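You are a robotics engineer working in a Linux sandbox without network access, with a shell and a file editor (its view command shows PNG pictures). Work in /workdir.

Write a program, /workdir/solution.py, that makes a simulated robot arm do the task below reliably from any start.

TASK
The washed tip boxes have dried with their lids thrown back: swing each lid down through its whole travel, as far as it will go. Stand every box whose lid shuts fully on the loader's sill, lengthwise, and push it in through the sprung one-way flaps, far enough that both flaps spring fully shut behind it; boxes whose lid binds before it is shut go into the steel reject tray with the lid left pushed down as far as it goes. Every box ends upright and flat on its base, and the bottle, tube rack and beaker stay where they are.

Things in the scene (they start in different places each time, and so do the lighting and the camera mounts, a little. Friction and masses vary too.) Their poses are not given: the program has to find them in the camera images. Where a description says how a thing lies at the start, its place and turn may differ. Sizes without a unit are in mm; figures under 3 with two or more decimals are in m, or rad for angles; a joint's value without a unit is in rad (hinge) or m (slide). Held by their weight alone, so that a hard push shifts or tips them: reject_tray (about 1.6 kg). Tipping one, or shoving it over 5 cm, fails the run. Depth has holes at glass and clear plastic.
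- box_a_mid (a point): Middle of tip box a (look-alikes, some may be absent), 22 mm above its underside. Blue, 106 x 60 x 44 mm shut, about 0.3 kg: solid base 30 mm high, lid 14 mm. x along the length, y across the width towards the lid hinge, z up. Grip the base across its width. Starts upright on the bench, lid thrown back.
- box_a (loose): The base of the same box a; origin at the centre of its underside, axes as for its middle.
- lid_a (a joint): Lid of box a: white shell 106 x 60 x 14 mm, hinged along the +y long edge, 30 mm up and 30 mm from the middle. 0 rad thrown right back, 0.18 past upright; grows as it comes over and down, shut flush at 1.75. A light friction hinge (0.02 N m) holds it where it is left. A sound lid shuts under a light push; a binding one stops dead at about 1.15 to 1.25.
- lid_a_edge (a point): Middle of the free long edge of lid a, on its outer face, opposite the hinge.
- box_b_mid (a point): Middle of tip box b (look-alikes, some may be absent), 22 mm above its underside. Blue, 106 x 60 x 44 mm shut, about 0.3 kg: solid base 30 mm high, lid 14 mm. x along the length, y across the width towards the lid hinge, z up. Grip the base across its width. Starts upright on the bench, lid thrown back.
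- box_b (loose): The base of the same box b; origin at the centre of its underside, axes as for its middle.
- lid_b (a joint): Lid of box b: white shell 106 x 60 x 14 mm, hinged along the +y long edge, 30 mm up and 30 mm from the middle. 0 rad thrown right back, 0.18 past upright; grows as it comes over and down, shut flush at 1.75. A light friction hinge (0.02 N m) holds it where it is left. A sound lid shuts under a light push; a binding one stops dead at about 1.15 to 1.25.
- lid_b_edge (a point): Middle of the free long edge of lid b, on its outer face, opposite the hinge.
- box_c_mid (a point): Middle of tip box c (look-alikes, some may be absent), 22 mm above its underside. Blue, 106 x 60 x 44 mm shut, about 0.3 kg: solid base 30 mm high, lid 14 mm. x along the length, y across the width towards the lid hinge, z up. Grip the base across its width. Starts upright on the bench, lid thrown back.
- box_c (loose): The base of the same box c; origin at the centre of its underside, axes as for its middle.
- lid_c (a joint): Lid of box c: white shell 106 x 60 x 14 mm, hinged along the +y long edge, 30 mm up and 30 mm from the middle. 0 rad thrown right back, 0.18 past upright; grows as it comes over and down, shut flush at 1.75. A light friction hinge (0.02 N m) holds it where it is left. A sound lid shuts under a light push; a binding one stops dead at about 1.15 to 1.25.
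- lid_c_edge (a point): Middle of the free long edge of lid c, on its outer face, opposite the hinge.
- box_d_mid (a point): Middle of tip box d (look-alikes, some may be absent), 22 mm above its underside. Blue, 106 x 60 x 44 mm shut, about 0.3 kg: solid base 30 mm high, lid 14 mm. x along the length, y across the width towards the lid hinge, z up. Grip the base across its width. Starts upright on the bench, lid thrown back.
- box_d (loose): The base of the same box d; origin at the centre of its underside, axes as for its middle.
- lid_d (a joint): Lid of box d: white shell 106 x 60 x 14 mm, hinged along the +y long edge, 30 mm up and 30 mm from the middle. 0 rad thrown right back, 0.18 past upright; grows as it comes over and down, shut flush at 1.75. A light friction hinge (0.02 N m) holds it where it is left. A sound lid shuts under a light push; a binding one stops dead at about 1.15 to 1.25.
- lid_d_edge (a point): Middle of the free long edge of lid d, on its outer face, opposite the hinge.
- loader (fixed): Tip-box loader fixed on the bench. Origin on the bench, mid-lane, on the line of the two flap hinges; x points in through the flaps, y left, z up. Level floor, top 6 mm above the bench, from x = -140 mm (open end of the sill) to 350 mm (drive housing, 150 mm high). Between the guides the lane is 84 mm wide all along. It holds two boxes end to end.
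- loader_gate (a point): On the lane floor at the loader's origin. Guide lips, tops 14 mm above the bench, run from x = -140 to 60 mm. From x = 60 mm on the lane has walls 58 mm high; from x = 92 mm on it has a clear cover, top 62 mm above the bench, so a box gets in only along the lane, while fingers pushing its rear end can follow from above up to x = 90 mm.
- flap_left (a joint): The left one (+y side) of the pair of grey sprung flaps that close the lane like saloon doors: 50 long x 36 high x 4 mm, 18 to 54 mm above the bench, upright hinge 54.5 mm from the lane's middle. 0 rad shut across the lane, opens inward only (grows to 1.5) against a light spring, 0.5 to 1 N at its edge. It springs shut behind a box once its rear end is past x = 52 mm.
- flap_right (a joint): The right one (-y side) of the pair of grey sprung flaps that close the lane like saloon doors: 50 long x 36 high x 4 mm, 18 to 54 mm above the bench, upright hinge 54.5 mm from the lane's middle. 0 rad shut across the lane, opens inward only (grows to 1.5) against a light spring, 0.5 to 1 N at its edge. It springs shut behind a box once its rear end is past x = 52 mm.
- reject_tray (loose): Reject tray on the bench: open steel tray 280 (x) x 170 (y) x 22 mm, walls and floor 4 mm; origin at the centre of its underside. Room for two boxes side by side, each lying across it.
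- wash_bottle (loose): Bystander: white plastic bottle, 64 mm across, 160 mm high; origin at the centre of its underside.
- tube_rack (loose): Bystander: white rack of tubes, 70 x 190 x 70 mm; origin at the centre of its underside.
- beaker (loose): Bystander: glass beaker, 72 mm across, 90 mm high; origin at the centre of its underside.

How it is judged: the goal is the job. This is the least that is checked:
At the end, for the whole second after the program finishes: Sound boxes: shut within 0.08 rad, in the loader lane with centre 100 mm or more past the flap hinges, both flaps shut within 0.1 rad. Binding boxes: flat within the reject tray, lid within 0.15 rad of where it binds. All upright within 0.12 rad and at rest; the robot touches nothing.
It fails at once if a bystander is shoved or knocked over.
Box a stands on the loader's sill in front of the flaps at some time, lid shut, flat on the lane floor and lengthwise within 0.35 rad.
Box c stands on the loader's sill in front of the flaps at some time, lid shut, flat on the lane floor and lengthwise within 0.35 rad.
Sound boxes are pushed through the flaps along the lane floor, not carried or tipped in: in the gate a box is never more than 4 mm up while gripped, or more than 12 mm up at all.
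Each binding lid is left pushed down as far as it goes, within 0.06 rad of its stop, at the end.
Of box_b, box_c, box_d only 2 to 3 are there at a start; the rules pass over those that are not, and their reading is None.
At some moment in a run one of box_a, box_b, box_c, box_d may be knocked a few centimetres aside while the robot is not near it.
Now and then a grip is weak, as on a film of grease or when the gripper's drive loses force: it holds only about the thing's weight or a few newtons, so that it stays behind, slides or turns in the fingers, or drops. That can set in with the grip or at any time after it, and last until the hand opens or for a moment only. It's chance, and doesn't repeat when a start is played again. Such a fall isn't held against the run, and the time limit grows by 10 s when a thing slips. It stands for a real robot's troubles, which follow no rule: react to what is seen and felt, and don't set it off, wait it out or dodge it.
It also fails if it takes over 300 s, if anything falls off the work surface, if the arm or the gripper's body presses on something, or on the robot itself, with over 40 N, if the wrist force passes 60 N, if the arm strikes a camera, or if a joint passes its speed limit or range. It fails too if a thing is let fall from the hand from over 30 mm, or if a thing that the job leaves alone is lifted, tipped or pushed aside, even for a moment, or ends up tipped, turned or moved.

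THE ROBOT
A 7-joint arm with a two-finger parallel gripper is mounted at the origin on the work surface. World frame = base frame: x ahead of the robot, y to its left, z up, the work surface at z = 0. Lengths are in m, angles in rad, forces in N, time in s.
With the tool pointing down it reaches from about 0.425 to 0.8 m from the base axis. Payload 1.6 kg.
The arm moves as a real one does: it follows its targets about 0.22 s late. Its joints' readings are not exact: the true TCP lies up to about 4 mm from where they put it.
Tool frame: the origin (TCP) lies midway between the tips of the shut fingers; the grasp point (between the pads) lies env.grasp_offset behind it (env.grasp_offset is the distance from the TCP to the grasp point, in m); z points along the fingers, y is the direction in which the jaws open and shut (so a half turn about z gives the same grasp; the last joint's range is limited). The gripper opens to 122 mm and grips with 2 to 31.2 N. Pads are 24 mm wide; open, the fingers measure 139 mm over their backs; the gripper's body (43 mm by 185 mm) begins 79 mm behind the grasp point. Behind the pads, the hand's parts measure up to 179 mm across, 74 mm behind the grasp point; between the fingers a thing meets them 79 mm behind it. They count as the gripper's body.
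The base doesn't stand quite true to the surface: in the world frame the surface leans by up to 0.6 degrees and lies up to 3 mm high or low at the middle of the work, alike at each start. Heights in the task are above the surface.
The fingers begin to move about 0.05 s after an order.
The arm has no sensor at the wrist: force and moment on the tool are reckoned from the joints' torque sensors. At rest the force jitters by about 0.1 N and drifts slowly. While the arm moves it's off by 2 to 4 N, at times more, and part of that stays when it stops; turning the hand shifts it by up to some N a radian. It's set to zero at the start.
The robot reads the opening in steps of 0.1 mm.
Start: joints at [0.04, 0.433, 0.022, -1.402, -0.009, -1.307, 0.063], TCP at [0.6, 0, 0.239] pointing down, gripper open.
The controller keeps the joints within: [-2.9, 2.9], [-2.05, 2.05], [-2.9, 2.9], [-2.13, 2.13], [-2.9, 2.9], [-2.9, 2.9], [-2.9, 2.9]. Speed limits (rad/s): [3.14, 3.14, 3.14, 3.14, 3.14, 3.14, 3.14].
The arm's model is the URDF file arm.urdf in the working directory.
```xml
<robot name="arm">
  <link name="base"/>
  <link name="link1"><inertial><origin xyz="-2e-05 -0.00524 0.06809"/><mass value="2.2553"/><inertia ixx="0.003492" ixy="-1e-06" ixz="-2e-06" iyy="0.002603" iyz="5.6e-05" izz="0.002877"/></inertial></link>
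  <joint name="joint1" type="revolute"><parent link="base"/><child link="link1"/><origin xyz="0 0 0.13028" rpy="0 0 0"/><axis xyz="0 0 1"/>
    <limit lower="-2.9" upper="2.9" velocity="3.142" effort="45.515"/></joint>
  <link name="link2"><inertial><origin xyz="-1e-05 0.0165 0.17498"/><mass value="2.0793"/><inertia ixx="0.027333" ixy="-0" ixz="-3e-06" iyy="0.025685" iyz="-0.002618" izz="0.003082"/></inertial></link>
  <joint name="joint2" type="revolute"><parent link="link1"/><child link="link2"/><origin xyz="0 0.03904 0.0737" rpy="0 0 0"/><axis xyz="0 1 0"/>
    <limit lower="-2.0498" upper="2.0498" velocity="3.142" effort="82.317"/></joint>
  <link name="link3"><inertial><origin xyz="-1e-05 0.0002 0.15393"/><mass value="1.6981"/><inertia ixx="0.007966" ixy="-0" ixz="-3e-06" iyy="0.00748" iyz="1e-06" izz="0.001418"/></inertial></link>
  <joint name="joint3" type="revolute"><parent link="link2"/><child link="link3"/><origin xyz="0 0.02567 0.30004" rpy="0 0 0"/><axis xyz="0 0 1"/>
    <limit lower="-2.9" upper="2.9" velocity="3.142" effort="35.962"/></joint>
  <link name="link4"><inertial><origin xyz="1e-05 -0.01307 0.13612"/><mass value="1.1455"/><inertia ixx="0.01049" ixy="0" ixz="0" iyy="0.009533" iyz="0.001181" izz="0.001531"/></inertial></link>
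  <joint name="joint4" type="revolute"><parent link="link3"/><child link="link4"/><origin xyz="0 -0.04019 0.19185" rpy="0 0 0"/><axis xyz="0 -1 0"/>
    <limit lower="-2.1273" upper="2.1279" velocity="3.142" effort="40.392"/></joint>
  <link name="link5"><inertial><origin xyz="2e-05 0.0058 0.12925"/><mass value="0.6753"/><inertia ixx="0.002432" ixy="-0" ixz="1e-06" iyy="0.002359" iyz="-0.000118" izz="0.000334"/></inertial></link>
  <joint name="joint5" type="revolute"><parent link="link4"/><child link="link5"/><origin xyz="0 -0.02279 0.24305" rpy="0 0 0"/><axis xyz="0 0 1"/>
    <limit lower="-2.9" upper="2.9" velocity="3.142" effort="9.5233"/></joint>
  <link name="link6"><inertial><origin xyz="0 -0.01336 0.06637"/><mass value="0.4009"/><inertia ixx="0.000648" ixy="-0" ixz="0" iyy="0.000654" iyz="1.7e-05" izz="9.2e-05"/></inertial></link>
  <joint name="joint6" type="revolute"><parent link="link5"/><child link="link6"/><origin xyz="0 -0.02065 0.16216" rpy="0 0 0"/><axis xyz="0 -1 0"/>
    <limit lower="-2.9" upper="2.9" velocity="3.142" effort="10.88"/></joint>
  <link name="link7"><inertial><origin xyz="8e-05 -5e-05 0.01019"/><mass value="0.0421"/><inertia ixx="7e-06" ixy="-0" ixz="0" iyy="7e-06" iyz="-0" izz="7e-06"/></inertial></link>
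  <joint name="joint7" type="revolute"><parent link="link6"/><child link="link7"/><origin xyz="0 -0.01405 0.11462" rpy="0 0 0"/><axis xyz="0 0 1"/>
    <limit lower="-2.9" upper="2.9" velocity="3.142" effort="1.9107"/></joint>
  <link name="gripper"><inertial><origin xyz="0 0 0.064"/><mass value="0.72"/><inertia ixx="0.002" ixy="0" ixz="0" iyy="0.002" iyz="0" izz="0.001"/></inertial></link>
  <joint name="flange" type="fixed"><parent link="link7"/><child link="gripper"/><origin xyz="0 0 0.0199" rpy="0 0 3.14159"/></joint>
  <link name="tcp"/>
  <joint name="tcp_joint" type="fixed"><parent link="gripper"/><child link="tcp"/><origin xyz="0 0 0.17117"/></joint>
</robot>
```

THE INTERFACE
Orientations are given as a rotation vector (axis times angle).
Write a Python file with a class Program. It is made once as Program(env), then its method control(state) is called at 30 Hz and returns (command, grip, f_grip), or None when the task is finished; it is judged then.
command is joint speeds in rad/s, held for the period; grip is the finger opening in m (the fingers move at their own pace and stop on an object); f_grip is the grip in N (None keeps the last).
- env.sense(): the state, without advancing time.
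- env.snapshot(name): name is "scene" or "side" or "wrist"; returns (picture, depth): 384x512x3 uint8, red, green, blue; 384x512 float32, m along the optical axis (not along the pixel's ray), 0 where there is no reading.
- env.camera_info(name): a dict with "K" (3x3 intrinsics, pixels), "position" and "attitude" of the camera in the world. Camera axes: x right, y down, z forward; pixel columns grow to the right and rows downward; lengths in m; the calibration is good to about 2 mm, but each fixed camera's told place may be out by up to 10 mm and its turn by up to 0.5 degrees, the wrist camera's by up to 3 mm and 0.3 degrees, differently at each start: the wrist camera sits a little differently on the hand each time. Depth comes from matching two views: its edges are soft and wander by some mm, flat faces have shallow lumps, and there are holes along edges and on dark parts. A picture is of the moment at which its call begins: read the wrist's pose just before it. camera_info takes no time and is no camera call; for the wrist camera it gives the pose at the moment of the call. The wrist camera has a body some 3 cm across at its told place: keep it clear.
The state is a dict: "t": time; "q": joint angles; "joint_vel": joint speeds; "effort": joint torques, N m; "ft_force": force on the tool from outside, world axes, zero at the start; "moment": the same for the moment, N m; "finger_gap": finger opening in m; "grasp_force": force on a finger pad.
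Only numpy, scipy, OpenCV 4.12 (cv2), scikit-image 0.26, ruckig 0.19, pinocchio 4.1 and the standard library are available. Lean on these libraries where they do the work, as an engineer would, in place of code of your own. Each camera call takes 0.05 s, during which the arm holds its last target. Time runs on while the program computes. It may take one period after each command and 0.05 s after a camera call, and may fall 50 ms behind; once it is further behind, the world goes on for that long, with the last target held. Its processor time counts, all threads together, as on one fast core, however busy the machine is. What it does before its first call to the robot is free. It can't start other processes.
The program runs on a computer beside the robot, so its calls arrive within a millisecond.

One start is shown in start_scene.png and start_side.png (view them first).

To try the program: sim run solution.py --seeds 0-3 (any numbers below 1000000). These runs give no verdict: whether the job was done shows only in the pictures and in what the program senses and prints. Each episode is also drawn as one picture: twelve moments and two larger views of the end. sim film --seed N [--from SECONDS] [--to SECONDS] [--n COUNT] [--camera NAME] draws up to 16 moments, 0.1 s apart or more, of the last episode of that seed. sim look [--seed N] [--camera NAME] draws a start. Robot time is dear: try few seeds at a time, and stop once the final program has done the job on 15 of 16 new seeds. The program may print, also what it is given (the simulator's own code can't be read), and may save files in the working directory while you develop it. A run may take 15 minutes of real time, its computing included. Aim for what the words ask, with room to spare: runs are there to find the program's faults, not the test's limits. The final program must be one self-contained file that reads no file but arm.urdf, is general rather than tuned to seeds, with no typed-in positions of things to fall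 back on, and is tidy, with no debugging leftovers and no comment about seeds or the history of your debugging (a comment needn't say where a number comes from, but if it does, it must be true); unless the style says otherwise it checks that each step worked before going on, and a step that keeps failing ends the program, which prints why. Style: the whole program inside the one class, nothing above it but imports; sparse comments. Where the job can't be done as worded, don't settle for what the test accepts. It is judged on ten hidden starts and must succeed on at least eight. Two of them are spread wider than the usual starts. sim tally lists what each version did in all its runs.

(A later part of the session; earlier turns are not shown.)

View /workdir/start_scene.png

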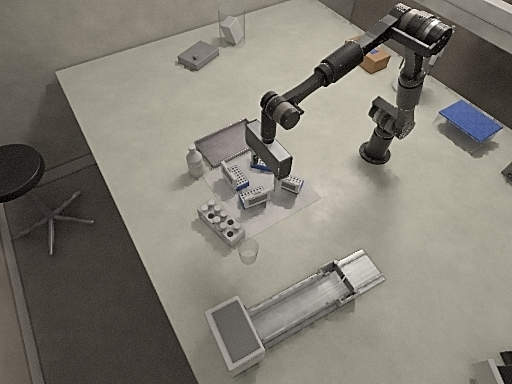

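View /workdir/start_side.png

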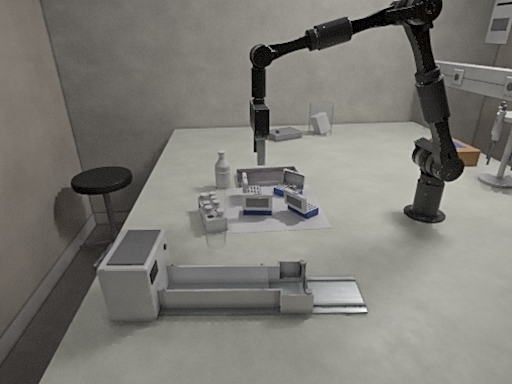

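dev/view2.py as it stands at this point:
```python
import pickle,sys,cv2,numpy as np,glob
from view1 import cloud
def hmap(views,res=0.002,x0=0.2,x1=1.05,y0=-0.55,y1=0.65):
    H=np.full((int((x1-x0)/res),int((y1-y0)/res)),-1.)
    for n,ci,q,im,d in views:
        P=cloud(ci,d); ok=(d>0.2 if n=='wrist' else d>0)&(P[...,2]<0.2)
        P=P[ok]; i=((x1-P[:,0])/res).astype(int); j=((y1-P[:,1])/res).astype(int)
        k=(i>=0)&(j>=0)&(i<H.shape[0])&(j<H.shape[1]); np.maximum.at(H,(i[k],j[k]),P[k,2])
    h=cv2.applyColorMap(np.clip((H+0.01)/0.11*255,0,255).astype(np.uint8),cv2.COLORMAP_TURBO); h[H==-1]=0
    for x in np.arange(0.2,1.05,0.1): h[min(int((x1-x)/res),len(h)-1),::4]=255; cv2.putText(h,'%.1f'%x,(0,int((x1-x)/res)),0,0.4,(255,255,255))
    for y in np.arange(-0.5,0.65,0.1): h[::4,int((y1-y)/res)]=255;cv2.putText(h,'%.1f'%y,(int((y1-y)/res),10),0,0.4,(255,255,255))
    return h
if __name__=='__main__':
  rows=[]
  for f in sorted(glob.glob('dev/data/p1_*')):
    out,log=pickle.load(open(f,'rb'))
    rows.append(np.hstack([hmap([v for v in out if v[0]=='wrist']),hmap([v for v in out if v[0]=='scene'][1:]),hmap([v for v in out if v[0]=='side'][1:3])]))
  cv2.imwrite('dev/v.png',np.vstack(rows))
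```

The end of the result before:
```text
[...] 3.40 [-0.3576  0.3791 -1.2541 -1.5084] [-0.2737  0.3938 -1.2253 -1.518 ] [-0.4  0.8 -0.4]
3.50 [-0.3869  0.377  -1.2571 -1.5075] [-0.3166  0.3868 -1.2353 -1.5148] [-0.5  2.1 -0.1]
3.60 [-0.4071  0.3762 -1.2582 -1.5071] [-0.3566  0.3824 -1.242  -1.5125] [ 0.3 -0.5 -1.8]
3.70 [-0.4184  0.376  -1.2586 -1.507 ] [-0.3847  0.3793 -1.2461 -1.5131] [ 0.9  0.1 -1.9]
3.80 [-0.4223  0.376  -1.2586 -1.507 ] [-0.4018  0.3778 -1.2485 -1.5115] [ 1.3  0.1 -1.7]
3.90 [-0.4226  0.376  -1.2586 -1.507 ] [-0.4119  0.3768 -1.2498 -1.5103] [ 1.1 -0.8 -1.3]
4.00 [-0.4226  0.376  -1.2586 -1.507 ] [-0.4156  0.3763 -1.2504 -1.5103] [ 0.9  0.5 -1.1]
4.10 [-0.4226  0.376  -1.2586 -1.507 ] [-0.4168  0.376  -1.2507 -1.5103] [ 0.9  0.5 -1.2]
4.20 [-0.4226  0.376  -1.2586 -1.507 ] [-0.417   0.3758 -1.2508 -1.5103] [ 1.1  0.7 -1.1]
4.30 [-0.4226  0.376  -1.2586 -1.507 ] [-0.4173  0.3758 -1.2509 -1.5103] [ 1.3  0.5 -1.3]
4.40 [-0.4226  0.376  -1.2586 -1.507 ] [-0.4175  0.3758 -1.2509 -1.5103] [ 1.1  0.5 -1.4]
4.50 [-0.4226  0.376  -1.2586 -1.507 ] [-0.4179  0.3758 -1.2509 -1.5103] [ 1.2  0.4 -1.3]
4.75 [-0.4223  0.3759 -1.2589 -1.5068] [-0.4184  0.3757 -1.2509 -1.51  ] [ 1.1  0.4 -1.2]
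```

```bash
cd /workdir; cat > solution.py <<'E'
import itertools
from types import SimpleNamespace

import cv2
import numpy as np
import pinocchio as pin
from scipy import ndimage, optimize


class Program:
    """Shuts the tip boxes' lids, loads the sound boxes and rejects the binding ones.

    Poses are in the bench's frame. The hand's frame is at the TCP, with z up the fingers,
    y along the jaws and x towards the wrist camera. A block is a (low, high) pair of corners.
    """

    DT = 1 / 30
    START = np.array([0.04, 0.433, 0.022, -1.402, -0.009, -1.307, 0.063])
    Q_MAX = np.array([2.8, 1.95, 2.8, 2.09, 2.8, 2.8, 2.83])
    CRUISE = 0.19
    GRIP_FORCE = 25.0
    TRIES = 5

    BASE = ((-0.053, -0.03, 0.0), (0.053, 0.03, 0.03))
    LID = ((-0.053, -0.06, 0.0), (0.053, 0.0, 0.014))
    SHUT = 1.75
    LANE_FLOOR = 0.006
    TRAY_FLOOR = 0.004
    PUSH_TO = 0.073

    # Outlines from above: x0, x1, |y|0, |y|1, height in mm; later rows lie over earlier ones.
    LOADER = ((-155, 88, 0, 78, 0), (-140, 88, 0, 65, 6), (-140, 60, 42, 47, 14),
              (-2, 2, 0, 55, 54), (-7, 7, 47, 63, 58), (0, 63, 60, 65, 58),
              (59, 63, 42, 65, 58), (59, 88, 42, 47, 58))
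    TRAY = ((-152, 152, 0, 97, 0), (-140, 140, 0, 85, 22), (-136, 136, 0, 81, 4))

    CELL = 0.0025
    CORNER = np.array([0.1, -0.75])
    GRID = (360, 600)

    def __init__(self, env):
        self.env = env
        self.model = pin.buildModelFromUrdf("arm.urdf")
        self.data = self.model.createData()
        self.tcp = self.model.getFrameId("tcp")
        self.flip = self.frame(roll=np.pi)
        self.bench = pin.SE3.Identity()
        self.state = env.sense()
        self.q = self.START.copy()
        self.goal = self.fk(self.q)
        self.lens = self.hand().actInv(self.camera()[0]).translation.copy()
        self.opening = 0.0
        self.fixed = np.zeros(self.GRID, np.float32)
        self.loader = self.tray = self.view = None
        self.boxes = []
        self.job = self.run()

    def control(self, state):
        self.state = state
        try:
            return next(self.job), self.opening, self.GRIP_FORCE
        except StopIteration:
            self.say("finished")
        except RuntimeError as error:
            self.say(f"stopped: {error}")
        return None

    def say(self, text):
        print(f"{self.state['t']:5.1f} s  {text}")

    # Geometry

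    @staticmethod
    def frame(x=0.0, y=0.0, z=0.0, yaw=0.0, pitch=0.0, roll=0.0):
        return pin.SE3(pin.rpy.rpyToMatrix(roll, pitch, yaw), np.array([x, y, z], float))

    @staticmethod
    def coords(pose):
        """x, y, z, yaw, pitch, roll, with the yaw within a half turn of the arm's bearing."""
        roll, pitch, yaw = pin.rpy.matrixToRpy(pose.rotation)
        x, y, z = pose.translation
        bearing = np.arctan2(y, x)
        return np.array([x, y, z, bearing + (yaw - bearing + np.pi) % (2 * np.pi) - np.pi, pitch, roll])

    @staticmethod
    def put(pose, points):
        return points @ pose.rotation.T + pose.translation

    @staticmethod
    def at_height(pose, z):
        return pin.SE3(pose.rotation, np.r_[pose.translation[:2], z])

    @staticmethod
    def tilt(pose):
        return np.arccos(np.clip(pose.rotation[2, 2], -1, 1))

    @staticmethod
    def block_distance(points, block):
        beyond = np.maximum(np.array(block[0]) - points, points - np.array(block[1]))
        return np.linalg.norm(np.maximum(beyond, 0), axis=-1) + np.minimum(beyond.max(-1), 0)

    @staticmethod
    def skin(block, step):
        """Points on a block's faces, and their normals."""
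        ticks = [lo + (hi - lo) * (np.arange(n) + 0.5) / n
                 for lo, hi in zip(*block) for n in [max(1, round((hi - lo) / step))]]
        points, normals = [], []
        for axis, side in itertools.product(range(3), range(2)):
            face = [[block[side][a]] if a == axis else ticks[a] for a in range(3)]
            points.append(np.stack(np.meshgrid(*face), -1).reshape(-1, 3))
            normals.append(np.tile(np.eye(3)[axis] * (2 * side - 1), (len(points[-1]), 1)))
        return np.vstack(points), np.vstack(normals)

    def hinge(self, lid):
        return self.frame(0, 0.03, 0.03, roll=lid - self.SHUT)

    def box_skin(self, pose, lid, step):
        base, base_normals = self.skin(self.BASE, step)
        shell, shell_normals = self.skin(self.LID, step)
        outside = shell_normals[:, 2] > -0.5
        top = pose * self.hinge(lid)
        return (np.vstack([self.put(pose, base), self.put(top, shell[outside])]),
                np.vstack([base_normals @ pose.rotation.T, shell_normals[outside] @ top.rotation.T]))

    def box_distance(self, points, pose, lid):
        base = self.block_distance(self.put(pose.inverse(), points), self.BASE)
        shell = self.block_distance(self.put((pose * self.hinge(lid)).inverse(), points), self.LID)
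        return np.minimum(base, shell)

    def hand_blocks(self, gap):
        g = gap / 2
        x, y, z = self.lens
        blocks = [((-0.022, -0.093, 0.09), (0.022, 0.093, 0.17)),
                  ((0.022, y - 0.018, z - 0.018), (x + 0.018, y + 0.018, z + 0.018))]
        for half, thick, z0, z1 in ((0.012, 0.009, 0.0, 0.085), (0.018, 0.029, 0.084, 0.1)):
            blocks.append(((-half, g, z0), (half, g + thick, z1)))
            blocks.append(((-half, -g - thick, z0), (half, -g, z1)))
        return blocks

    def hand_skin(self, gap):
        return np.vstack([self.skin(b, 0.012 if b[0][2] > 0 else 0.006)[0] for b in self.hand_blocks(gap)])

    # Height maps

    def cells(self, points):
        index = np.round((points[..., :2] - self.CORNER) / self.CELL).astype(int)
        return index[..., 0].clip(0, self.GRID[0] - 1), index[..., 1].clip(0, self.GRID[1] - 1)

    def grid_points(self, z):
        xy = np.moveaxis(np.indices(self.GRID), 0, -1) * self.CELL + self.CORNER
        return np.dstack([xy, np.full(self.GRID, z)])

    def height_map(self, points):
        heights = np.full(self.GRID, np.nan, np.float32)
        np.fmax.at(heights, self.cells(points), points[:, 2].astype(np.float32))
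        return heights

    def grown(self, heights, radius):
        size = 2 * round(radius / self.CELL) + 1
        return cv2.dilate(heights, cv2.getStructuringElement(cv2.MORPH_ELLIPSE, (size, size)))

    def outline(self, rows, points):
        x, y = points[..., 0] * 1000, abs(points[..., 1]) * 1000
        heights = np.full(x.shape, np.nan)
        for x0, x1, y0, y1, h in rows:
            heights[(x >= x0) & (x <= x1) & (y >= y0) & (y <= y1)] = h / 1000
        return heights

    def obstacles(self, without=None):
        points = [self.box_skin(b.pose, b.lid, 0.002)[0] for b in self.boxes if b is not without]
        heights = np.fmax(self.fixed, self.height_map(np.vstack(points + [np.zeros((1, 3))])))
        return np.where(heights > 0.009, heights, -1).astype(np.float32)

    # Kinematics and motion

    def fk(self, q):
        pin.framesForwardKinematics(self.model, self.data, q)
        return self.bench.actInv(self.data.oMf[self.tcp]) * self.flip

    def hand(self):
        return self.fk(np.array(self.state["q"]))

    def ik(self, pose, q, rounds):
        """Position comes first: at the elbow's limit, near the base, the hand leans instead."""
        target = self.bench * pose * self.flip
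        weight = np.array([1, 1, 1, 0.02, 0.02, 0.02, 0.1])
        for _ in range(rounds):
            jacobian = pin.computeFrameJacobian(self.model, self.data, q, self.tcp, pin.LOCAL_WORLD_ALIGNED)
            now = pin.updateFramePlacement(self.model, self.data, self.tcp)
            error = np.r_[target.translation - now.translation, pin.log3(target.rotation @ now.rotation.T), -q[2]]
            a, b = np.vstack([jacobian, np.eye(7)[2]]) * weight[:, None], error * weight
            step = np.linalg.solve(a.T @ a + 1e-6 * np.eye(7), a.T @ b)
            pinned = abs(q + step) > self.Q_MAX
            if pinned.any():
                step = np.where(pinned, np.sign(q + step) * self.Q_MAX - q, 0)
                b, a = b - a @ step, a * ~pinned
                step += np.linalg.solve(a.T @ a + 1e-6 * np.eye(7), a.T @ b)
            q = np.clip(q + step / max(1, abs(step).max() / 0.4), -self.Q_MAX, self.Q_MAX)
        return q

    def reached(self, pose):
        """The pose the hand really takes for this one, or None if it is out of reach."""
        x, y, _, yaw = self.coords(pose)[:4]
        bearing = np.arctan2(y, x)
        if abs(yaw - bearing) > 2.6:
            return None
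        q = self.ik(pose, np.array([bearing, 0.5, 0, -1.6, 0, -1.0, bearing - yaw]), 10)
        real = self.fk(q)
        miss = pose.actInv(real)
        if np.linalg.norm(miss.translation) > 0.002 or self.tilt(miss) > 0.3:
            return None
        return real if q[3] < -0.3 and q[5] < -0.25 and abs(q[4]) < 1.2 and abs(q[6]) < 2.75 else None

    def wait(self, seconds):
        for _ in range(round(seconds / self.DT)):
            yield np.zeros(7)

    def step_to(self, q):
        speed = np.clip((q - self.q) / self.DT, -2.4, 2.4)
        self.q = self.q + speed * self.DT
        yield speed

    def move(self, *poses, speed=0.35, limit=18.0, holding=False, settle=0.1):
        """Follows straight lines through the poses; False if it met a force or lost the box."""
        corners = [self.coords(p) for p in (self.goal,) + poses]
        joints, times = [self.q], [0.0]
        for a, b in zip(corners, corners[1:]):
            length = np.linalg.norm((b - a)[:3])
            count = int(max(length / 0.01, abs(b - a)[3:].max() / 0.08)) + 1
            for c in np.linspace(a, b, count + 1)[1:]:
                joints.append(self.ik(self.frame(*c), joints[-1], 3))
                times.append(times[-1] + max(length / count / speed, abs(joints[-1] - joints[-2]).max() / 1.7, 1e-4))
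        ramp = 3 if speed < 0.1 else 5
        ticks = np.arange(-ramp, times[-1] / self.DT + ramp + 1) * self.DT
        path = np.column_stack([np.interp(ticks, times, column) for column in np.transpose(joints)])
        path = ndimage.gaussian_filter1d(path, ramp / 2, axis=0, mode="nearest", radius=ramp)
        path = np.vstack([path, np.tile(path[-1], (round(settle / self.DT), 1))])
        rest = np.array(self.state["ft_force"])
        for i, q in enumerate(path):
            yield from self.step_to(q)
            pushed = np.linalg.norm(self.state["ft_force"] - rest) > limit
            if pushed or holding and not self.holds():
                # The arm lags its target: draw the target back to where the arm is.
                for back in range(1, 4 if pushed else 0):
                    yield from self.step_to(path[max(i - 2 * back, 0)])
                self.goal = self.fk(self.q)
                yield from self.wait(0.3)
                return False
        self.goal = poses[-1]
        return True

    def must_move(self, *poses, **options):
        if not (yield from self.move(*poses, **options)):
            raise RuntimeError("the arm met something on a path that looked free")

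    def rise(self):
        if self.goal.translation[2] < self.CRUISE - 0.005:
            yield from self.must_move(self.at_height(self.goal, self.CRUISE), speed=0.25, limit=35.0)

    def descend(self, pose):
        """Goes over the pose and straight down to it; False if something was in the way."""
        yield from self.rise()
        yield from self.must_move(self.at_height(pose, self.CRUISE))
        yield from self.fingers(self.opening)
        near = self.at_height(pose, max(0.11, pose.translation[2]))
        return ((yield from self.move(near, speed=0.2, limit=12.0, settle=0))
                and (yield from self.move(pose, speed=0.07, limit=10.0, settle=0.25)))

    def fingers(self, opening):
        self.opening = opening
        gaps = []
        while len(gaps) < 75 and abs(self.state["finger_gap"] - opening) > 0.001:
            gaps.append(self.state["finger_gap"])
            if len(gaps) > 10 and np.ptp(gaps[-8:]) < 0.0004:
                break
            yield np.zeros(7)

    def holds(self):
        return self.state["finger_gap"] > 0.025

    # Vision

    def camera(self):
        info = self.env.camera_info("wrist")
        pose = pin.SE3(pin.exp3(np.array(info["attitude"])), np.array(info["position"]))
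        return self.bench.actInv(pose), np.array(info["K"])

    def look(self):
        yield from self.wait(0.3)
        hand, (lens, k) = self.hand(), self.camera()
        return self.make_view(hand, lens, k, self.env.snapshot("wrist")[1], self.state["finger_gap"])

    def make_view(self, hand, lens, k, depth, gap):
        holes = cv2.morphologyEx((depth == 0).astype(np.uint8), cv2.MORPH_OPEN, np.ones((5, 5), np.uint8))
        depth = np.where(depth > 0, depth, cv2.medianBlur(depth, 3))
        v, u = np.indices(depth.shape)
        local = np.dstack([(u - k[0, 2]) / k[0, 0] * depth, (v - k[1, 2]) / k[1, 1] * depth, depth])
        own = np.zeros(depth.shape, np.uint8)
        near = (depth > 0) & (depth < 0.2)
        in_hand = self.put(hand.actInv(lens), local[near])
        own[near] = np.min([self.block_distance(in_hand, b) for b in self.hand_blocks(gap)], 0) < 0.004
        own = cv2.dilate(own, np.ones((13, 13), np.uint8)) > 0
        # Soft depth edges leave points strung along the line of sight: drop steep pixels.
        smooth = cv2.medianBlur(depth, 3)
        spread = cv2.morphologyEx(smooth, cv2.MORPH_GRADIENT, np.ones((3, 3), np.uint8))
        good = (smooth > 0) & (depth > 0) & ~own & (spread < 0.002 + 6 * smooth / k[0, 0]) & (abs(depth - smooth) < 0.005)
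        return SimpleNamespace(lens=lens, k=k, depth=np.where(own, 0, smooth), points=self.put(lens, local[good]),
                               glass=(cv2.dilate(holes, np.ones((5, 5), np.uint8)) > 0) & ~own)

    def project(self, view, points):
        """How far beyond each point the view sees (nan if unknown), and whether through glass."""
        local = self.put(view.lens.inverse(), points)
        pixel = np.round(local @ view.k.T / np.maximum(local[..., 2:], 1e-3)).astype(int)
        v, u = pixel[..., 1].clip(0, view.depth.shape[0] - 1), pixel[..., 0].clip(0, view.depth.shape[1] - 1)
        inside = (v == pixel[..., 1]) & (u == pixel[..., 0])
        depth = view.depth[v, u]
        return np.where(inside & (depth > 0), depth - local[..., 2], np.nan), inside & view.glass[v, u]

    def level(self, views):
        """Fits the bench and makes it the frame of reference."""
        points = np.vstack([v.points[::40] for v in views])
        points = points[abs(points[:, 2]) < 0.025]
        a = np.c_[points[:, :2], np.ones(len(points))]
        slope_x, slope_y, z = optimize.least_squares(
            lambda c: (a @ c - points[:, 2]) * 1000, np.zeros(3), loss="cauchy").x
        self.bench = self.frame(z=z, pitch=-slope_x, roll=slope_y)
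        self.goal = self.bench.actInv(self.goal)
        for view in views:
            view.lens, view.points = self.bench.actInv(view.lens), self.put(self.bench.inverse(), view.points)

    def correlate(self, heights, relief, yaws):
        """Match of a relief (nan outside) at each yaw and every second cell: 1 is perfect, 0 bare bench."""
        coarse = cv2.GaussianBlur(np.nan_to_num(heights), (0, 0), 1.5)[::2, ::2]
        middle = (len(relief) - 1) / 2
        shape = cv2.GaussianBlur(np.nan_to_num(relief).astype(np.float32), (0, 0), 1.5)
        scores = []
        for yaw in yaws:
            turn = cv2.getRotationMatrix2D((middle, middle), np.degrees(yaw), 1)
            mask = cv2.warpAffine(np.isfinite(relief).astype(np.float32), turn, relief.shape)[::2, ::2]
            kernel = cv2.warpAffine(shape, turn, relief.shape)[::2, ::2]
            gain = 2 * cv2.filter2D(coarse, -1, kernel * mask) - cv2.filter2D(coarse ** 2, -1, mask)
            scores.append(gain / (kernel ** 2 * mask).sum())
        return np.array(scores)

    def patch(self, half):
        return (np.moveaxis(np.indices((4 * half + 1,) * 2), 0, -1) - 2 * half) * self.CELL

    def find_fixture(self, name, heights, rows, cap, guess=None):
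        xy = self.patch(38)
        relief = np.minimum(self.outline(rows, xy), cap)
        heights = np.clip(heights, 0, cap)
        if guess is None:
            yaws = np.radians(np.arange(0, 360, 4))
            scores = self.correlate(heights, relief, yaws)
            turn, i, j = np.unravel_index(scores.argmax(), scores.shape)
            if scores.max() < 0.3:
                raise RuntimeError(f"the {name} is not in sight")
            guess = self.frame(*(self.CORNER + 2 * self.CELL * np.array([i, j])), 0, yaws[turn])
        known = cv2.GaussianBlur(np.isfinite(heights).astype(np.float32), (0, 0), 1)
        seen = cv2.GaussianBlur(np.nan_to_num(heights), (0, 0), 1) / np.maximum(known, 1e-3)
        inside = np.isfinite(relief)
        wanted = cv2.GaussianBlur(np.nan_to_num(relief), (0, 0), 1)[inside]
        points = np.c_[xy[inside], wanted]

        def read(image, c):
            where = self.put(guess * self.frame(c[0], c[1], 0, c[2]), points)[:, :2]
            return ndimage.map_coordinates(image, ((where - self.CORNER) / self.CELL).T, np.float64, order=1)

        weight = read(known, np.zeros(3)) > 0.6
        c = optimize.least_squares(lambda c: (read(seen, c) - wanted - c[3])[weight] * 1000, np.zeros(4),
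                                   loss="soft_l1", f_scale=3, x_scale=[1, 1, 10, 1], max_nfev=30).x
        return guess * self.frame(c[0], c[1], 0, c[2])

    def loose(self, views, others=()):
        """The points that belong neither to the fixed things nor to the other boxes."""
        points = np.vstack([v.points for v in views])
        points = points[(points[:, 2] > 0.012) & (points[:, 2] < 0.2)]
        points = points[points[:, 2] > self.grown(self.fixed, 0.005)[self.cells(points)] + 0.008]
        for other in others:
            points = points[self.box_distance(points, other.pose, other.lid) > 0.004]
        return points

    def agreement(self, pose, lid, views):
        """The shares of a box's visible surface that the views confirm and that they see through."""
        points, normals = self.box_skin(pose, lid, 0.009)
        beyond = []
        for view in views:
            sight = view.lens.translation - points
            facing = (sight * normals).sum(1) > 0.45 * np.linalg.norm(sight, axis=1)
            beyond.append(self.project(view, points[facing])[0])
        beyond = np.concatenate(beyond)
        hits, through = (abs(beyond) < 0.006).sum(), (beyond > 0.009).sum()
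        return hits / max(np.isfinite(beyond).sum(), 60), through / max(hits + through, 30)

    def fit_box(self, pose, lid, points, views, tilted):
        """Fits the box's shape to the points near a guess; None unless the views bear it out."""
        free = np.array([1, 1, 1, 1, tilted, tilted, 1], bool)
        c = np.r_[self.coords(pose), lid] * free
        points = points[np.linalg.norm(points - pose.translation, axis=1) < 0.15]
        for reach, scale in ((0.025, 4.0), (0.012, 1.5)):
            near = points[self.box_distance(points, self.frame(*c[:6]), c[6]) < reach]
            if len(near) < 150:
                return None
            near = near[::len(near) // 900 + 1]

            def misfit(change):
                d = c.copy()
                d[free] += change
                return np.r_[self.box_distance(near, self.frame(*d[:6]), d[6]) * 1000, 10 * change]

            result = optimize.least_squares(misfit, np.zeros(free.sum()), loss="cauchy", f_scale=scale, ftol=1e-4,
                                            x_scale=np.array([1, 1, 1, 20, 20, 20, 20])[free] * 0.005, max_nfev=20)
            c[free] += result.x
        pose, lid = self.frame(*c[:6]), min(c[6], self.SHUT)
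        confirmed, through = self.agreement(pose, lid, views)
        cost = result.cost / len(near)
        if confirmed < 0.3 or through > 0.05 or cost > 1.5:
            return None
        return SimpleNamespace(pose=pose, lid=lid, stop=None, cost=cost + 5 * through)

    def best_fit(self, guesses, points, views):
        """The best of the level fits, unless a tilted one is clearly better."""
        fits = [self.fit_box(pose, lid, points, views, False) for pose, lid in guesses]
        best = min(filter(None, fits), key=lambda f: f.cost, default=None)
        fits = [self.fit_box(pose, lid, points, views, True) for pose, lid in ([(best.pose, best.lid)] if best else guesses)]
        leaning = min(filter(None, fits), key=lambda f: f.cost, default=None)
        if not best or leaning and leaning.cost < 0.7 * best.cost and self.tilt(leaning.pose) > 0.05:
            return leaning
        return best

    def find_boxes(self, views, lids):
        points = self.loose(views)
        heights = cv2.morphologyEx(np.nan_to_num(self.height_map(points)), cv2.MORPH_CLOSE, np.ones((3, 3)))
        yaws = np.radians(np.arange(0, 360, 10))
        scores = []
        for lid in lids:
            surface = self.box_skin(pin.SE3.Identity(), lid, 0.002)[0]
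            relief = np.zeros((73, 73), np.float32)
            np.maximum.at(relief, tuple(np.round(surface[:, :2] / self.CELL).astype(int).T + 36), surface[:, 2])
            scores.append(self.correlate(heights, np.where(self.grown(relief, 0.01) > 0, relief, np.nan), yaws))
        scores = np.array(scores)
        peaks = scores.max((0, 1))
        xy = self.grid_points(0)[::2, ::2, :2]
        found = []
        for _ in range(10):
            i, j = np.unravel_index(peaks.argmax(), peaks.shape)
            if peaks[i, j] < 0.5:
                break
            away = np.linalg.norm(xy - xy[i, j], axis=-1)
            local, spots = scores[:, :, away < 0.02], xy[away < 0.02]
            guesses = []
            for _ in range(3):
                lid, turn, spot = np.unravel_index(local.argmax(), local.shape)
                guesses.append((self.frame(*spots[spot], 0, yaws[turn]), lids[lid]))
                local[lid, np.arange(turn - 5, turn + 6) % len(yaws)] = -np.inf
            box = self.best_fit(guesses, points, views)
            peaks[away < 0.045] = 0
            if box:
                found.append(box)
                points = points[self.box_distance(points, box.pose, box.lid) > 0.005]
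        return found

    def map_fixed(self, views):
        """Maps all but the boxes. Glass gives no depth, so it stands where no view sees through."""
        points = np.vstack([v.points for v in views])
        probes = self.grid_points(0.05)
        glass, empty = np.zeros(self.GRID, bool), np.zeros(self.GRID, bool)
        for view in views:
            beyond, hole = self.project(view, probes)
            glass |= hole
            empty |= (beyond > 0.005) & ~hole
        for box in self.boxes:
            points = points[self.box_distance(points, box.pose, box.lid) > 0.009]
            empty |= self.box_distance(probes, box.pose, box.lid) < 0.022
        heights = cv2.morphologyEx(np.nan_to_num(self.height_map(points)), cv2.MORPH_CLOSE, np.ones((3, 3)))
        heights = cv2.morphologyEx(heights, cv2.MORPH_OPEN, np.ones((3, 3)))
        glass = cv2.morphologyEx((glass & ~empty).astype(np.uint8), cv2.MORPH_CLOSE, np.ones((7, 7)))
        heights = np.maximum(heights, 0.092 * glass)
        for pose, rows in ((self.loader, ((88, 345, 0, 60, 62),) + self.LOADER), (self.tray, self.TRAY[1:])):
            drawn = self.outline(rows, self.put(pose.inverse(), probes))
            heights = np.where(np.isfinite(drawn), drawn, heights)
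        self.fixed = heights.astype(np.float32)

    def sweep(self):
        """Pictures of the whole reach of the arm."""
        yield from self.rise()
        self.opening = 0.0
        views = []
        for bearing in np.linspace(0.84, -0.84, 5) * (1 if self.goal.translation[1] > 0.05 else -1):
            yield from self.must_move(self.frame(yaw=bearing) * self.frame(0.57, 0, 0.37, 0, -0.29), speed=0.45)
            views.append((yield from self.look()))
        return views

    def look_at(self, pose, yaws):
        """A picture from above the pose, with the hand at the first yaw that it can reach."""
        x, y, _ = pose.translation
        spots = [self.frame(x, y, self.CRUISE, yaw) * self.frame(-0.046) for yaw in list(yaws) + [np.arctan2(y, x)]]
        spot = next(filter(self.reached, spots), None)
        if spot is None:
            raise RuntimeError("something to be looked at is out of reach")
        yield from self.rise()
        yield from self.must_move(spot)
        self.view = yield from self.look()

    def survey(self):
        views = yield from self.sweep()
        self.level(views)
        heights = self.height_map(np.vstack([v.points for v in views]))
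        self.loader = self.find_fixture("loader", heights, self.LOADER, 0.025)
        self.tray = self.find_fixture("tray", heights, self.TRAY, 0.016)
        self.boxes = self.find_boxes(views, [0.0])
        if len(self.boxes) < 3:
            raise RuntimeError(f"only {len(self.boxes)} boxes are in sight")
        yield from self.look_at(self.loader * self.frame(-0.03), [self.coords(self.loader)[3]])
        self.loader = self.find_fixture("loader", self.height_map(self.view.points), self.LOADER, 0.025, self.loader)
        self.map_fixed(views)
        self.say(f"found the loader, the tray and {len(self.boxes)} boxes")

    def search(self):
        """Finds all the boxes anew after one was not where it should be."""
        self.say("a box has moved: searching")
        views = []
        for _ in range(2):
            views += yield from self.sweep()
            found = self.find_boxes(views, [0.0, 0.6, 1.2, self.SHUT])
            if len(found) == len(self.boxes):
                break
        else:
            raise RuntimeError(f"{len(found)} boxes are in sight where there should be {len(self.boxes)}")
        for new in found:
            for old in self.boxes:
                if np.linalg.norm(old.pose.translation - new.pose.translation) < 0.02 and abs(old.lid - new.lid) < 0.1:
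                    new.stop = old.stop
        self.boxes = found

    def inspect(self, box, yaws):
        """Updates the box from close by. False if it or a neighbour had to be searched for."""
        yield from self.look_at(box.pose, yaws)
        views, others = [self.view], [b for b in self.boxes if b is not box]
        fit = self.best_fit([(box.pose, box.lid)], self.loose(views, others), views)
        if fit:
            box.pose, box.lid = fit.pose, fit.lid
        if fit and all(self.agreement(b.pose, b.lid, views)[1] < 0.2 for b in others):
            return True
        yield from self.search()
        return False

    def in_hand(self, box, grip):
        """Measures the held box's pose in the hand; None if the hand is empty."""
        views = [(yield from self.look())]
        if not self.holds():
            return None
        hand, points = self.hand(), self.loose(views, [b for b in self.boxes if b is not box])
        for drop, pitch in itertools.product((0, 0.015), (0, 0.4, -0.4)):
            fit = self.fit_box(hand * self.frame(z=-drop, pitch=pitch) * grip, box.lid, points, views, True)
            if fit:
                return hand.actInv(fit.pose)
        return grip

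    # Planning

    def choose(self, options, without=None):
        """The cheapest option, counting any lack of room round the hand as cost.

        An option has a cost and checks: (hand pose, points in the hand's frame) pairs.
        """
        heights = self.obstacles(without)
        margins = np.arange(5) * self.CELL
        maps = np.array([self.grown(heights, m) + 0.7 * m for m in margins])
        fines = (12, 6, 2.5, 0.8, 0)
        best = None
        for option in sorted(options, key=lambda o: o.cost):
            if best and option.cost >= best.cost:
                break
            poses = [self.reached(pose) for pose, _ in option.checks]
            if any(pose is None for pose in poses):
                continue
            points = np.vstack([self.put(pose, check[1]) for pose, check in zip(poses, option.checks)])
            i, j = self.cells(points)
            room = (points[:, 2] > maps[:, i, j]).all(1).sum()
            option.cost += fines[room - 1] + 3 * self.tilt(option.checks[0][0].actInv(poses[0]))
            if room and (not best or option.cost < best.cost):
                best = option
        return best

    def turn_cost(self, pose):
        x, y, _, yaw = self.coords(pose)[:4]
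        return 0.1 * abs(yaw - self.coords(self.goal)[3]) + 0.1 * abs(yaw - np.arctan2(y, x))

    def plan_lid(self, box):
        """The shut fingers' leading edge follows the lid's back over the hinge, then presses down."""
        skin = self.hand_skin(0)
        opened = self.SHUT - box.lid
        arc = [self.hinge(self.SHUT - a).act(np.array([0, -np.interp(a, (0.8, 1.3), (0.052, 0.047)), 0.014]))[1:]
               for a in np.arange(0.8, min(opened, 1.6), 0.1)[::-1]]
        rim = self.put(self.hinge(box.lid), np.array([[0, -0.06, 0.014], [0, -0.047, 0.014]]))
        options = []
        for quarter, x, pitch, gap in itertools.product(
                range(4), (0, 0.018, -0.018, 0.036, -0.036), (0, 0.3, -0.3), (0.012, 0.009, 0.006)):
            if quarter % 2 and pitch:
                continue
            edge = 0.012 if quarter % 2 else 0.0085
            first = (rim[:, 1].max() + gap, rim[1, 2] + 0.01 * (opened < 1.3)) if arc else (-0.002, rim[0, 2] + 0.01)
            path = [box.pose * self.frame(x, y + edge, z + 0.012 * abs(pitch), quarter * np.pi / 2, pitch)
                    for y, z in [first] + arc + [(-0.009, 0.036)]]
            cost = 35 * abs(x) + 4 * abs(pitch) + 0.3 * (quarter % 2) + 2e4 * (0.012 - gap) ** 2 * 2.5
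            checks = [(pose, skin) for pose in (path[0], path[len(path) // 2], path[-1] * self.frame(z=0.008))]
            options.append(SimpleNamespace(cost=cost + self.turn_cost(path[0]), checks=checks, path=path, pose=path[0]))
        return self.choose(options, box)

    def plan_grip(self, box):
        """Across the base's width; by the ends only if there is no room for that."""
        overhang = max(0, 0.014 * np.sin(self.SHUT - box.lid))
        options = []
        for quarter, spare in itertools.product(range(4), (0.016, 0.011, 0.007)):
            ends = quarter % 2
            opening = min(0.122, (0.106 if ends else 0.06 + overhang) + 2 * spare)
            skin = self.hand_skin(opening)
            for x, pitch in itertools.product([0] if ends else (0, 0.012, -0.012, 0.024, -0.024),
                                              (0, 0.2, -0.2, 0.4, -0.4, 0.55, -0.55)):
                grip = self.frame(x, overhang / 2, 0.009 + 0.012 * abs(pitch), quarter * np.pi / 2, pitch)
                pose = box.pose * grip
                cost = 50 * abs(x) + 5 * abs(pitch) + 20 * (0.016 - spare) + 4 * ends + self.turn_cost(pose)
                options.append(SimpleNamespace(cost=cost, checks=[(pose, skin)], pose=pose, opening=opening))
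        return self.choose(options)

    def plan_rest(self, box, grip):
        """Where to stand the held box: on the sill or in the tray."""
        if box.stop is None:
            spots = [(self.loader * self.frame(x, 0, self.LANE_FLOOR, yaw), 40 * abs(x + 0.072))
                     for x in (-0.072, -0.08) for yaw in (0, np.pi)]
        else:
            spots = [(self.tray * self.frame(x, y, self.TRAY_FLOOR, yaw), 40 * abs(abs(x) - 0.065) + 40 * abs(y))
                     for x in np.arange(-0.085, 0.09, 0.01) for y in (0, 0.01, -0.01) for yaw in (np.pi / 2, -np.pi / 2)]
        shape = self.box_skin(grip, box.lid, 0.008)[0]
        skin = self.hand_skin(self.state["finger_gap"] + 0.014)
        held = np.vstack([skin, shape + (0, 0, 0.012 * (box.stop is None))])
        options = []
        for (spot, cost), upright in itertools.product(spots, (0, 0.5, 1)):
            c = self.coords(spot * grip.inverse())
            c[4:] *= 1 - upright
            turned = self.frame(0, 0, 0, *c[3:])
            offset = turned.act(grip.translation)
            lowest = self.put(turned, shape)[:, 2].min()
            pose = self.frame(*(spot.translation - (offset[0], offset[1], lowest)), *c[3:])
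            cost += upright * (0.5 + 10 * self.tilt(grip)) + self.turn_cost(pose)
            options.append(SimpleNamespace(cost=cost, checks=[(pose, held)], pose=pose, spot=spot))
        return self.choose(options, box)

    def plan_carry(self, box, grip, start, end):
        """A short, low way between two hand poses, round other things rather than over them."""
        heights = self.grown(np.maximum(self.obstacles(box), 0.006), 0.012)
        load = self.box_skin(grip, box.lid, 0.014)[0]
        points = np.vstack([load, self.hand_skin(self.state["finger_gap"])[::3]])
        a, b = self.coords(start), self.coords(end)
        a[2] = b[2] = 0
        side = np.array([a[1] - b[1], b[0] - a[0]]) / max(np.linalg.norm((b - a)[:2]), 1e-3)
        best = None
        for share, swerve, turn in itertools.product((0.3, 0.6), np.arange(-3, 4) * 0.05, (0.1, 0.5, 0.9)):
            via = a + (b - a) * np.array([share, share, 0, turn, turn, turn])
            via[:2] += swerve * side
            bearing = np.arctan2(via[1], via[0])
            if not 0.4 < np.hypot(*via[:2]) < 0.72 and swerve or abs(via[3] - bearing) > 2.6:
                continue
            legs = [np.linalg.norm((d - via)[:2]) for d in (a, b)]
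            steps = np.vstack([np.linspace(d, via, int(leg / 0.015 + abs(d - via)[3] / 0.15) + 2) for d, leg in zip((a, b), legs)])
            swept = np.array([self.put(self.frame(*c), points) for c in steps])
            under = heights[self.cells(swept)]
            z = (under - swept[..., 2]).max() + 0.022
            cost = sum(legs) + 3 * z + 0.03 * (under[:, :len(load)].max(1) > 0.035).sum()
            if not best or cost < best[0]:
                best = cost, [self.at_height(self.frame(*c), z) for c in (a, via, b)]
        return best[1]

    # The steps of the job

    def close_lid(self, box, plan):
        self.opening = 0.0
        if not (yield from self.descend(plan.pose)):
            return self.say("something is in the way behind the lid")
        if len(plan.path) > 2:
            yield from self.move(*plan.path[1:-1], speed=0.05, limit=10.0, settle=0.2)
        pressed = not (yield from self.move(plan.path[-1], speed=0.016, limit=7.0, settle=0.3))
        yield from self.move(self.at_height(self.goal, self.goal.translation[2] + 0.012), speed=0.08, limit=35.0, settle=0)
        _, y, z = box.pose.actInv(self.hand()).translation
        box.lid = self.SHUT if box.pose.actInv(self.goal).translation[2] < 0.066 else 1.2
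        if not (yield from self.inspect(box, [self.coords(plan.pose)[3]])):
            return
        box.stop = box.lid if pressed and 1.05 < box.lid < 1.35 else None
        self.say(f"lid at {box.lid:.2f} rad: " + ("shut" if self.is_shut(box) else "binds" if box.stop else "not down yet"))

    def set_down(self, pose):
        """Lowers the held box until it bears and lets go; False if it met something well above its place."""
        z = pose.translation[2]
        if self.goal.translation[2] > z + 0.02:
            yield from self.move(self.at_height(pose, z + 0.014), speed=0.08, limit=9.0, holding=True, settle=0.2)
        if self.holds():
            yield from self.move(self.at_height(pose, z - 0.007), speed=0.016, limit=6.5, holding=True, settle=0.3)
        if self.holds() and self.hand().translation[2] > z + 0.024:
            return False
        if self.holds():
            yield from self.fingers(min(0.122, self.state["finger_gap"] + 0.014))
        return True

    def transfer(self, box, plan):
        self.opening = plan.opening
        if not (yield from self.descend(plan.pose)):
            return self.say("something is in the way of the fingers")
        yield from self.fingers(0.0)
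        grip = self.hand().actInv(box.pose)
        if not plan.opening - 0.045 < self.state["finger_gap"] < plan.opening - 0.005:
            yield from self.fingers(plan.opening)
            return self.say("the grip missed")
        for attempt in range(3):
            rest = self.plan_rest(box, grip)
            if not rest:
                break
            route = self.plan_carry(box, grip, self.goal, rest.pose)
            yield from self.move(route[0], speed=0.12, holding=True)
            if not attempt:
                seen = yield from self.in_hand(box, grip)
                if seen is None:
                    break
                slide = seen.actInv(grip)
                if abs(slide.translation[2]) > 0.006 or abs(self.coords(slide)[4]) > 0.15:
                    self.say("the box slid in the fingers")
                    break
            yield from self.move(*route[1:], speed=0.22, holding=True)
            grip = yield from self.in_hand(box, grip)
            if grip is None:
                break
            rest = self.plan_rest(box, grip) or rest
            over = self.at_height(rest.pose, max(self.goal.translation[2], rest.pose.translation[2] + 0.02))
            if (yield from self.move(over, speed=0.15, holding=True)) and (yield from self.set_down(rest.pose)):
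                box.pose = rest.spot
                return self.say("box stood " + ("on the sill" if box.stop is None else "in the tray"))
        if not self.holds():
            self.say("the box slipped from the fingers")
            box.pose = self.at_height(self.hand() * plan.pose.actInv(box.pose), 0)
        elif np.linalg.norm((self.goal.translation - plan.pose.translation)[:2]) > 0.01:
            raise RuntimeError("the held box cannot be set down")
        elif not (yield from self.set_down(plan.pose)):
            raise RuntimeError("the held box cannot be put back")

    def push_in(self, box):
        x, y, _ = self.loader.actInv(box.pose).translation
        z = self.LANE_FLOOR + 0.012
        start = self.loader * self.frame(x - 0.053 - 0.024, y / 2, z)
        self.opening = 0.022
        if not (yield from self.descend(start)):
            return self.say("something is in the way behind the box")
        yield from self.move(self.loader * self.frame(self.PUSH_TO - 0.012, 0, z), speed=0.06, limit=22.0, settle=0.4)
        end = self.loader.actInv(self.hand()).translation[0]
        yield from self.move(self.goal * self.frame(-0.005), speed=0.05, limit=35.0)
        box.pose = self.loader * self.frame(end + 0.065, 0, self.LANE_FLOOR)
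        yield from self.look_at(self.loader * self.frame(0.02), [self.coords(self.loader)[3]])
        x, y, z = self.put(self.loader.inverse(), self.view.points).T
        high = (z > 0.03) & (abs(y) < 0.038)
        blocked = (high & (x > -0.15) & (x < 0.058) & (abs(x) > 0.011)).sum()
        inside = (high & (x > 0.058) & (x < 0.095)).sum()
        if blocked < 60 and inside > 150:
            self.boxes = [b for b in self.boxes if b is not box]
            self.say("box loaded, flaps shut behind it")
        else:
            self.say("the box is not clear of the flaps")

    def is_shut(self, box):
        return box.lid > self.SHUT - 0.05

    def next_step(self, box):
        if not self.is_shut(box) and (box.stop is None or box.lid < box.stop - 0.04):
            return "lid"
        level = self.tilt(box.pose) < 0.06
        footprint = self.put(box.pose, self.skin(self.BASE, 0.01)[0])
        if box.stop is None:
            x, y, z = self.put(self.loader.inverse(), footprint).T
            return "push" if level and abs(y).max() < 0.046 and x.min() > -0.17 and z.min() < 0.011 else "carry"
        x, y, z = self.put(self.tray.inverse(), footprint).T
        return None if level and abs(x).max() < 0.138 and abs(y).max() < 0.083 and z.min() < 0.01 else "carry"

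    def plan(self, box, step):
        if step == "push":
            return SimpleNamespace(cost=0, pose=self.loader)
        return self.plan_lid(box) if step == "lid" else self.plan_grip(box)

    def pick_next(self):
        """Lids before carrying, and the sill cleared before the next box comes; else the roomiest."""
        choices = []
        waiting = [(box, step) for box in self.boxes if (step := self.next_step(box))]
        for box, step in waiting:
            plan = self.plan(box, step)
            if plan:
                target = self.loader if box.stop is None else self.tray
                goal = self.goal if step == "lid" else target
                distance = np.linalg.norm((goal.translation - box.pose.translation)[:2])
                choices.append(({"push": 0, "lid": 50, "carry": 56}[step] + plan.cost + 3 * distance, box, step, plan))
        if waiting and not choices:
            raise RuntimeError("there is no room for the hand at any box that is left")
        return min(choices, key=lambda c: c[0], default=None)

    def run(self):
        yield from self.survey()
        idle, least = 0, np.inf
        while True:
            left = sum({"lid": 3, "carry": 2, "push": 1, None: 0}[self.next_step(b)] for b in self.boxes)
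            idle, least = (0 if left < least else idle + 1), min(left, least)
            if idle > self.TRIES:
                raise RuntimeError("a step keeps failing")
            choice = self.pick_next()
            if choice is None:
                for box in self.boxes:
                    if not (yield from self.inspect(box, [self.coords(self.goal)[3]])):
                        break
                if not any(self.next_step(box) for box in self.boxes):
                    return
                continue
            _, box, step, plan = choice
            if not (yield from self.inspect(box, [self.coords(plan.pose)[3]])) or self.next_step(box) != step:
                continue
            plan = self.plan(box, step)
            if step == "push":
                yield from self.push_in(box)
            elif plan:
                yield from (self.close_lid if step == "lid" else self.transfer)(box, plan)
E
cat > dev/off1.py <<'E'
import sys,pickle,glob,time,numpy as np,cv2,pinocchio as pin
sys.path.insert(0,'/workdir'); from solution import Program
np.set_printoptions(precision=4,suppress=True,linewidth=200); cv2.setNumThreads(1)
class Env:
    def __init__(s,v): s.v=v
    def sense(s): return {'q':s.v[2],'t':0,'finger_gap':0.06}
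    def camera_info(s,n): return s.v[1]
def col(H):
    h=cv2.applyColorMap(np.clip((np.nan_to_num(H)+0.01)/0.11*255,0,255).astype(np.uint8),cv2.COLORMAP_TURBO); h[np.isnan(H)]=0; return h[::-1,::-1]
if __name__=='__main__':
  rows=[]
  for fn in sorted(glob.glob('dev/data/p1_*')):
    out,log=pickle.load(open(fn,'rb')); W=[v for v in out if v[0]=='wrist']
    e=Env(W[0]); p=Program(e)
    def mk(v):
        e.v=v; return p.make_view(p.fk(v[2]),*p.camera(),v[4],0.122)
    t=time.time(); views=[mk(W[i]) for i in (1,2,4,5)]; t1=time.time(); p.level(views)
    H=p.height_map(np.vstack([v.points for v in views]))
    p.loader=p.find_fixture('l',H,p.LOADER,0.025); p.tray=p.find_fixture('t',H,p.TRAY,0.016); t2=time.time()
    print(p.coords(p.loader),p.coords(p.find_fixture('l',p.height_map(mk(W[6]).points),p.LOADER,0.025,p.loader)),p.coords(p.tray))
    p.boxes=p.find_boxes(views,[0.0]); t3=time.time(); p.map_fixed(views); t4=time.time()
    print('times',t1-t,t2-t1,t3-t2,t4-t3)
    for b in p.boxes:
        print(p.coords(b.pose),round(b.lid,3),round(b.cost,2),p.agreement(b.pose,b.lid,views))
        v=[mk(W[3])]; f=p.best_fit([(b.pose,b.lid)],p.loose(v,[o for o in p.boxes if o is not b]),v)
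        if f: print('   close',p.coords(f.pose),round(f.lid,3),round(f.cost,2))
        t=time.time(); pl=p.plan_lid(b); print('   lid',pl and (round(pl.cost,2),p.coords(b.pose.actInv(pl.pose))),time.time()-t)
    rows.append(np.hstack([col(H),col(p.fixed),col(p.obstacles())]))
    for lid in (1.75,1.2):
      for b in p.boxes: b.lid=lid
      for b in p.boxes:
        t=time.time(); pl=p.plan_grip(b); print('   grip',lid,pl and (round(pl.cost,2),pl.opening,p.coords(b.pose.actInv(pl.pose))),round(time.time()-t,2),end=' ')
        if pl:
          b.stop=None if lid>1.7 else 1.2; g=pl.pose.actInv(b.pose); r=p.plan_rest(b,g); c=p.plan_carry(b,g,pl.pose,r.pose); print(round(r.cost,2),c[1].translation,round(time.time()-t,2))
  cv2.imwrite('dev/v.png',np.vstack(rows))
E
OMP_NUM_THREADS=1 OPENBLAS_NUM_THREADS=1 python dev/off1.py
```

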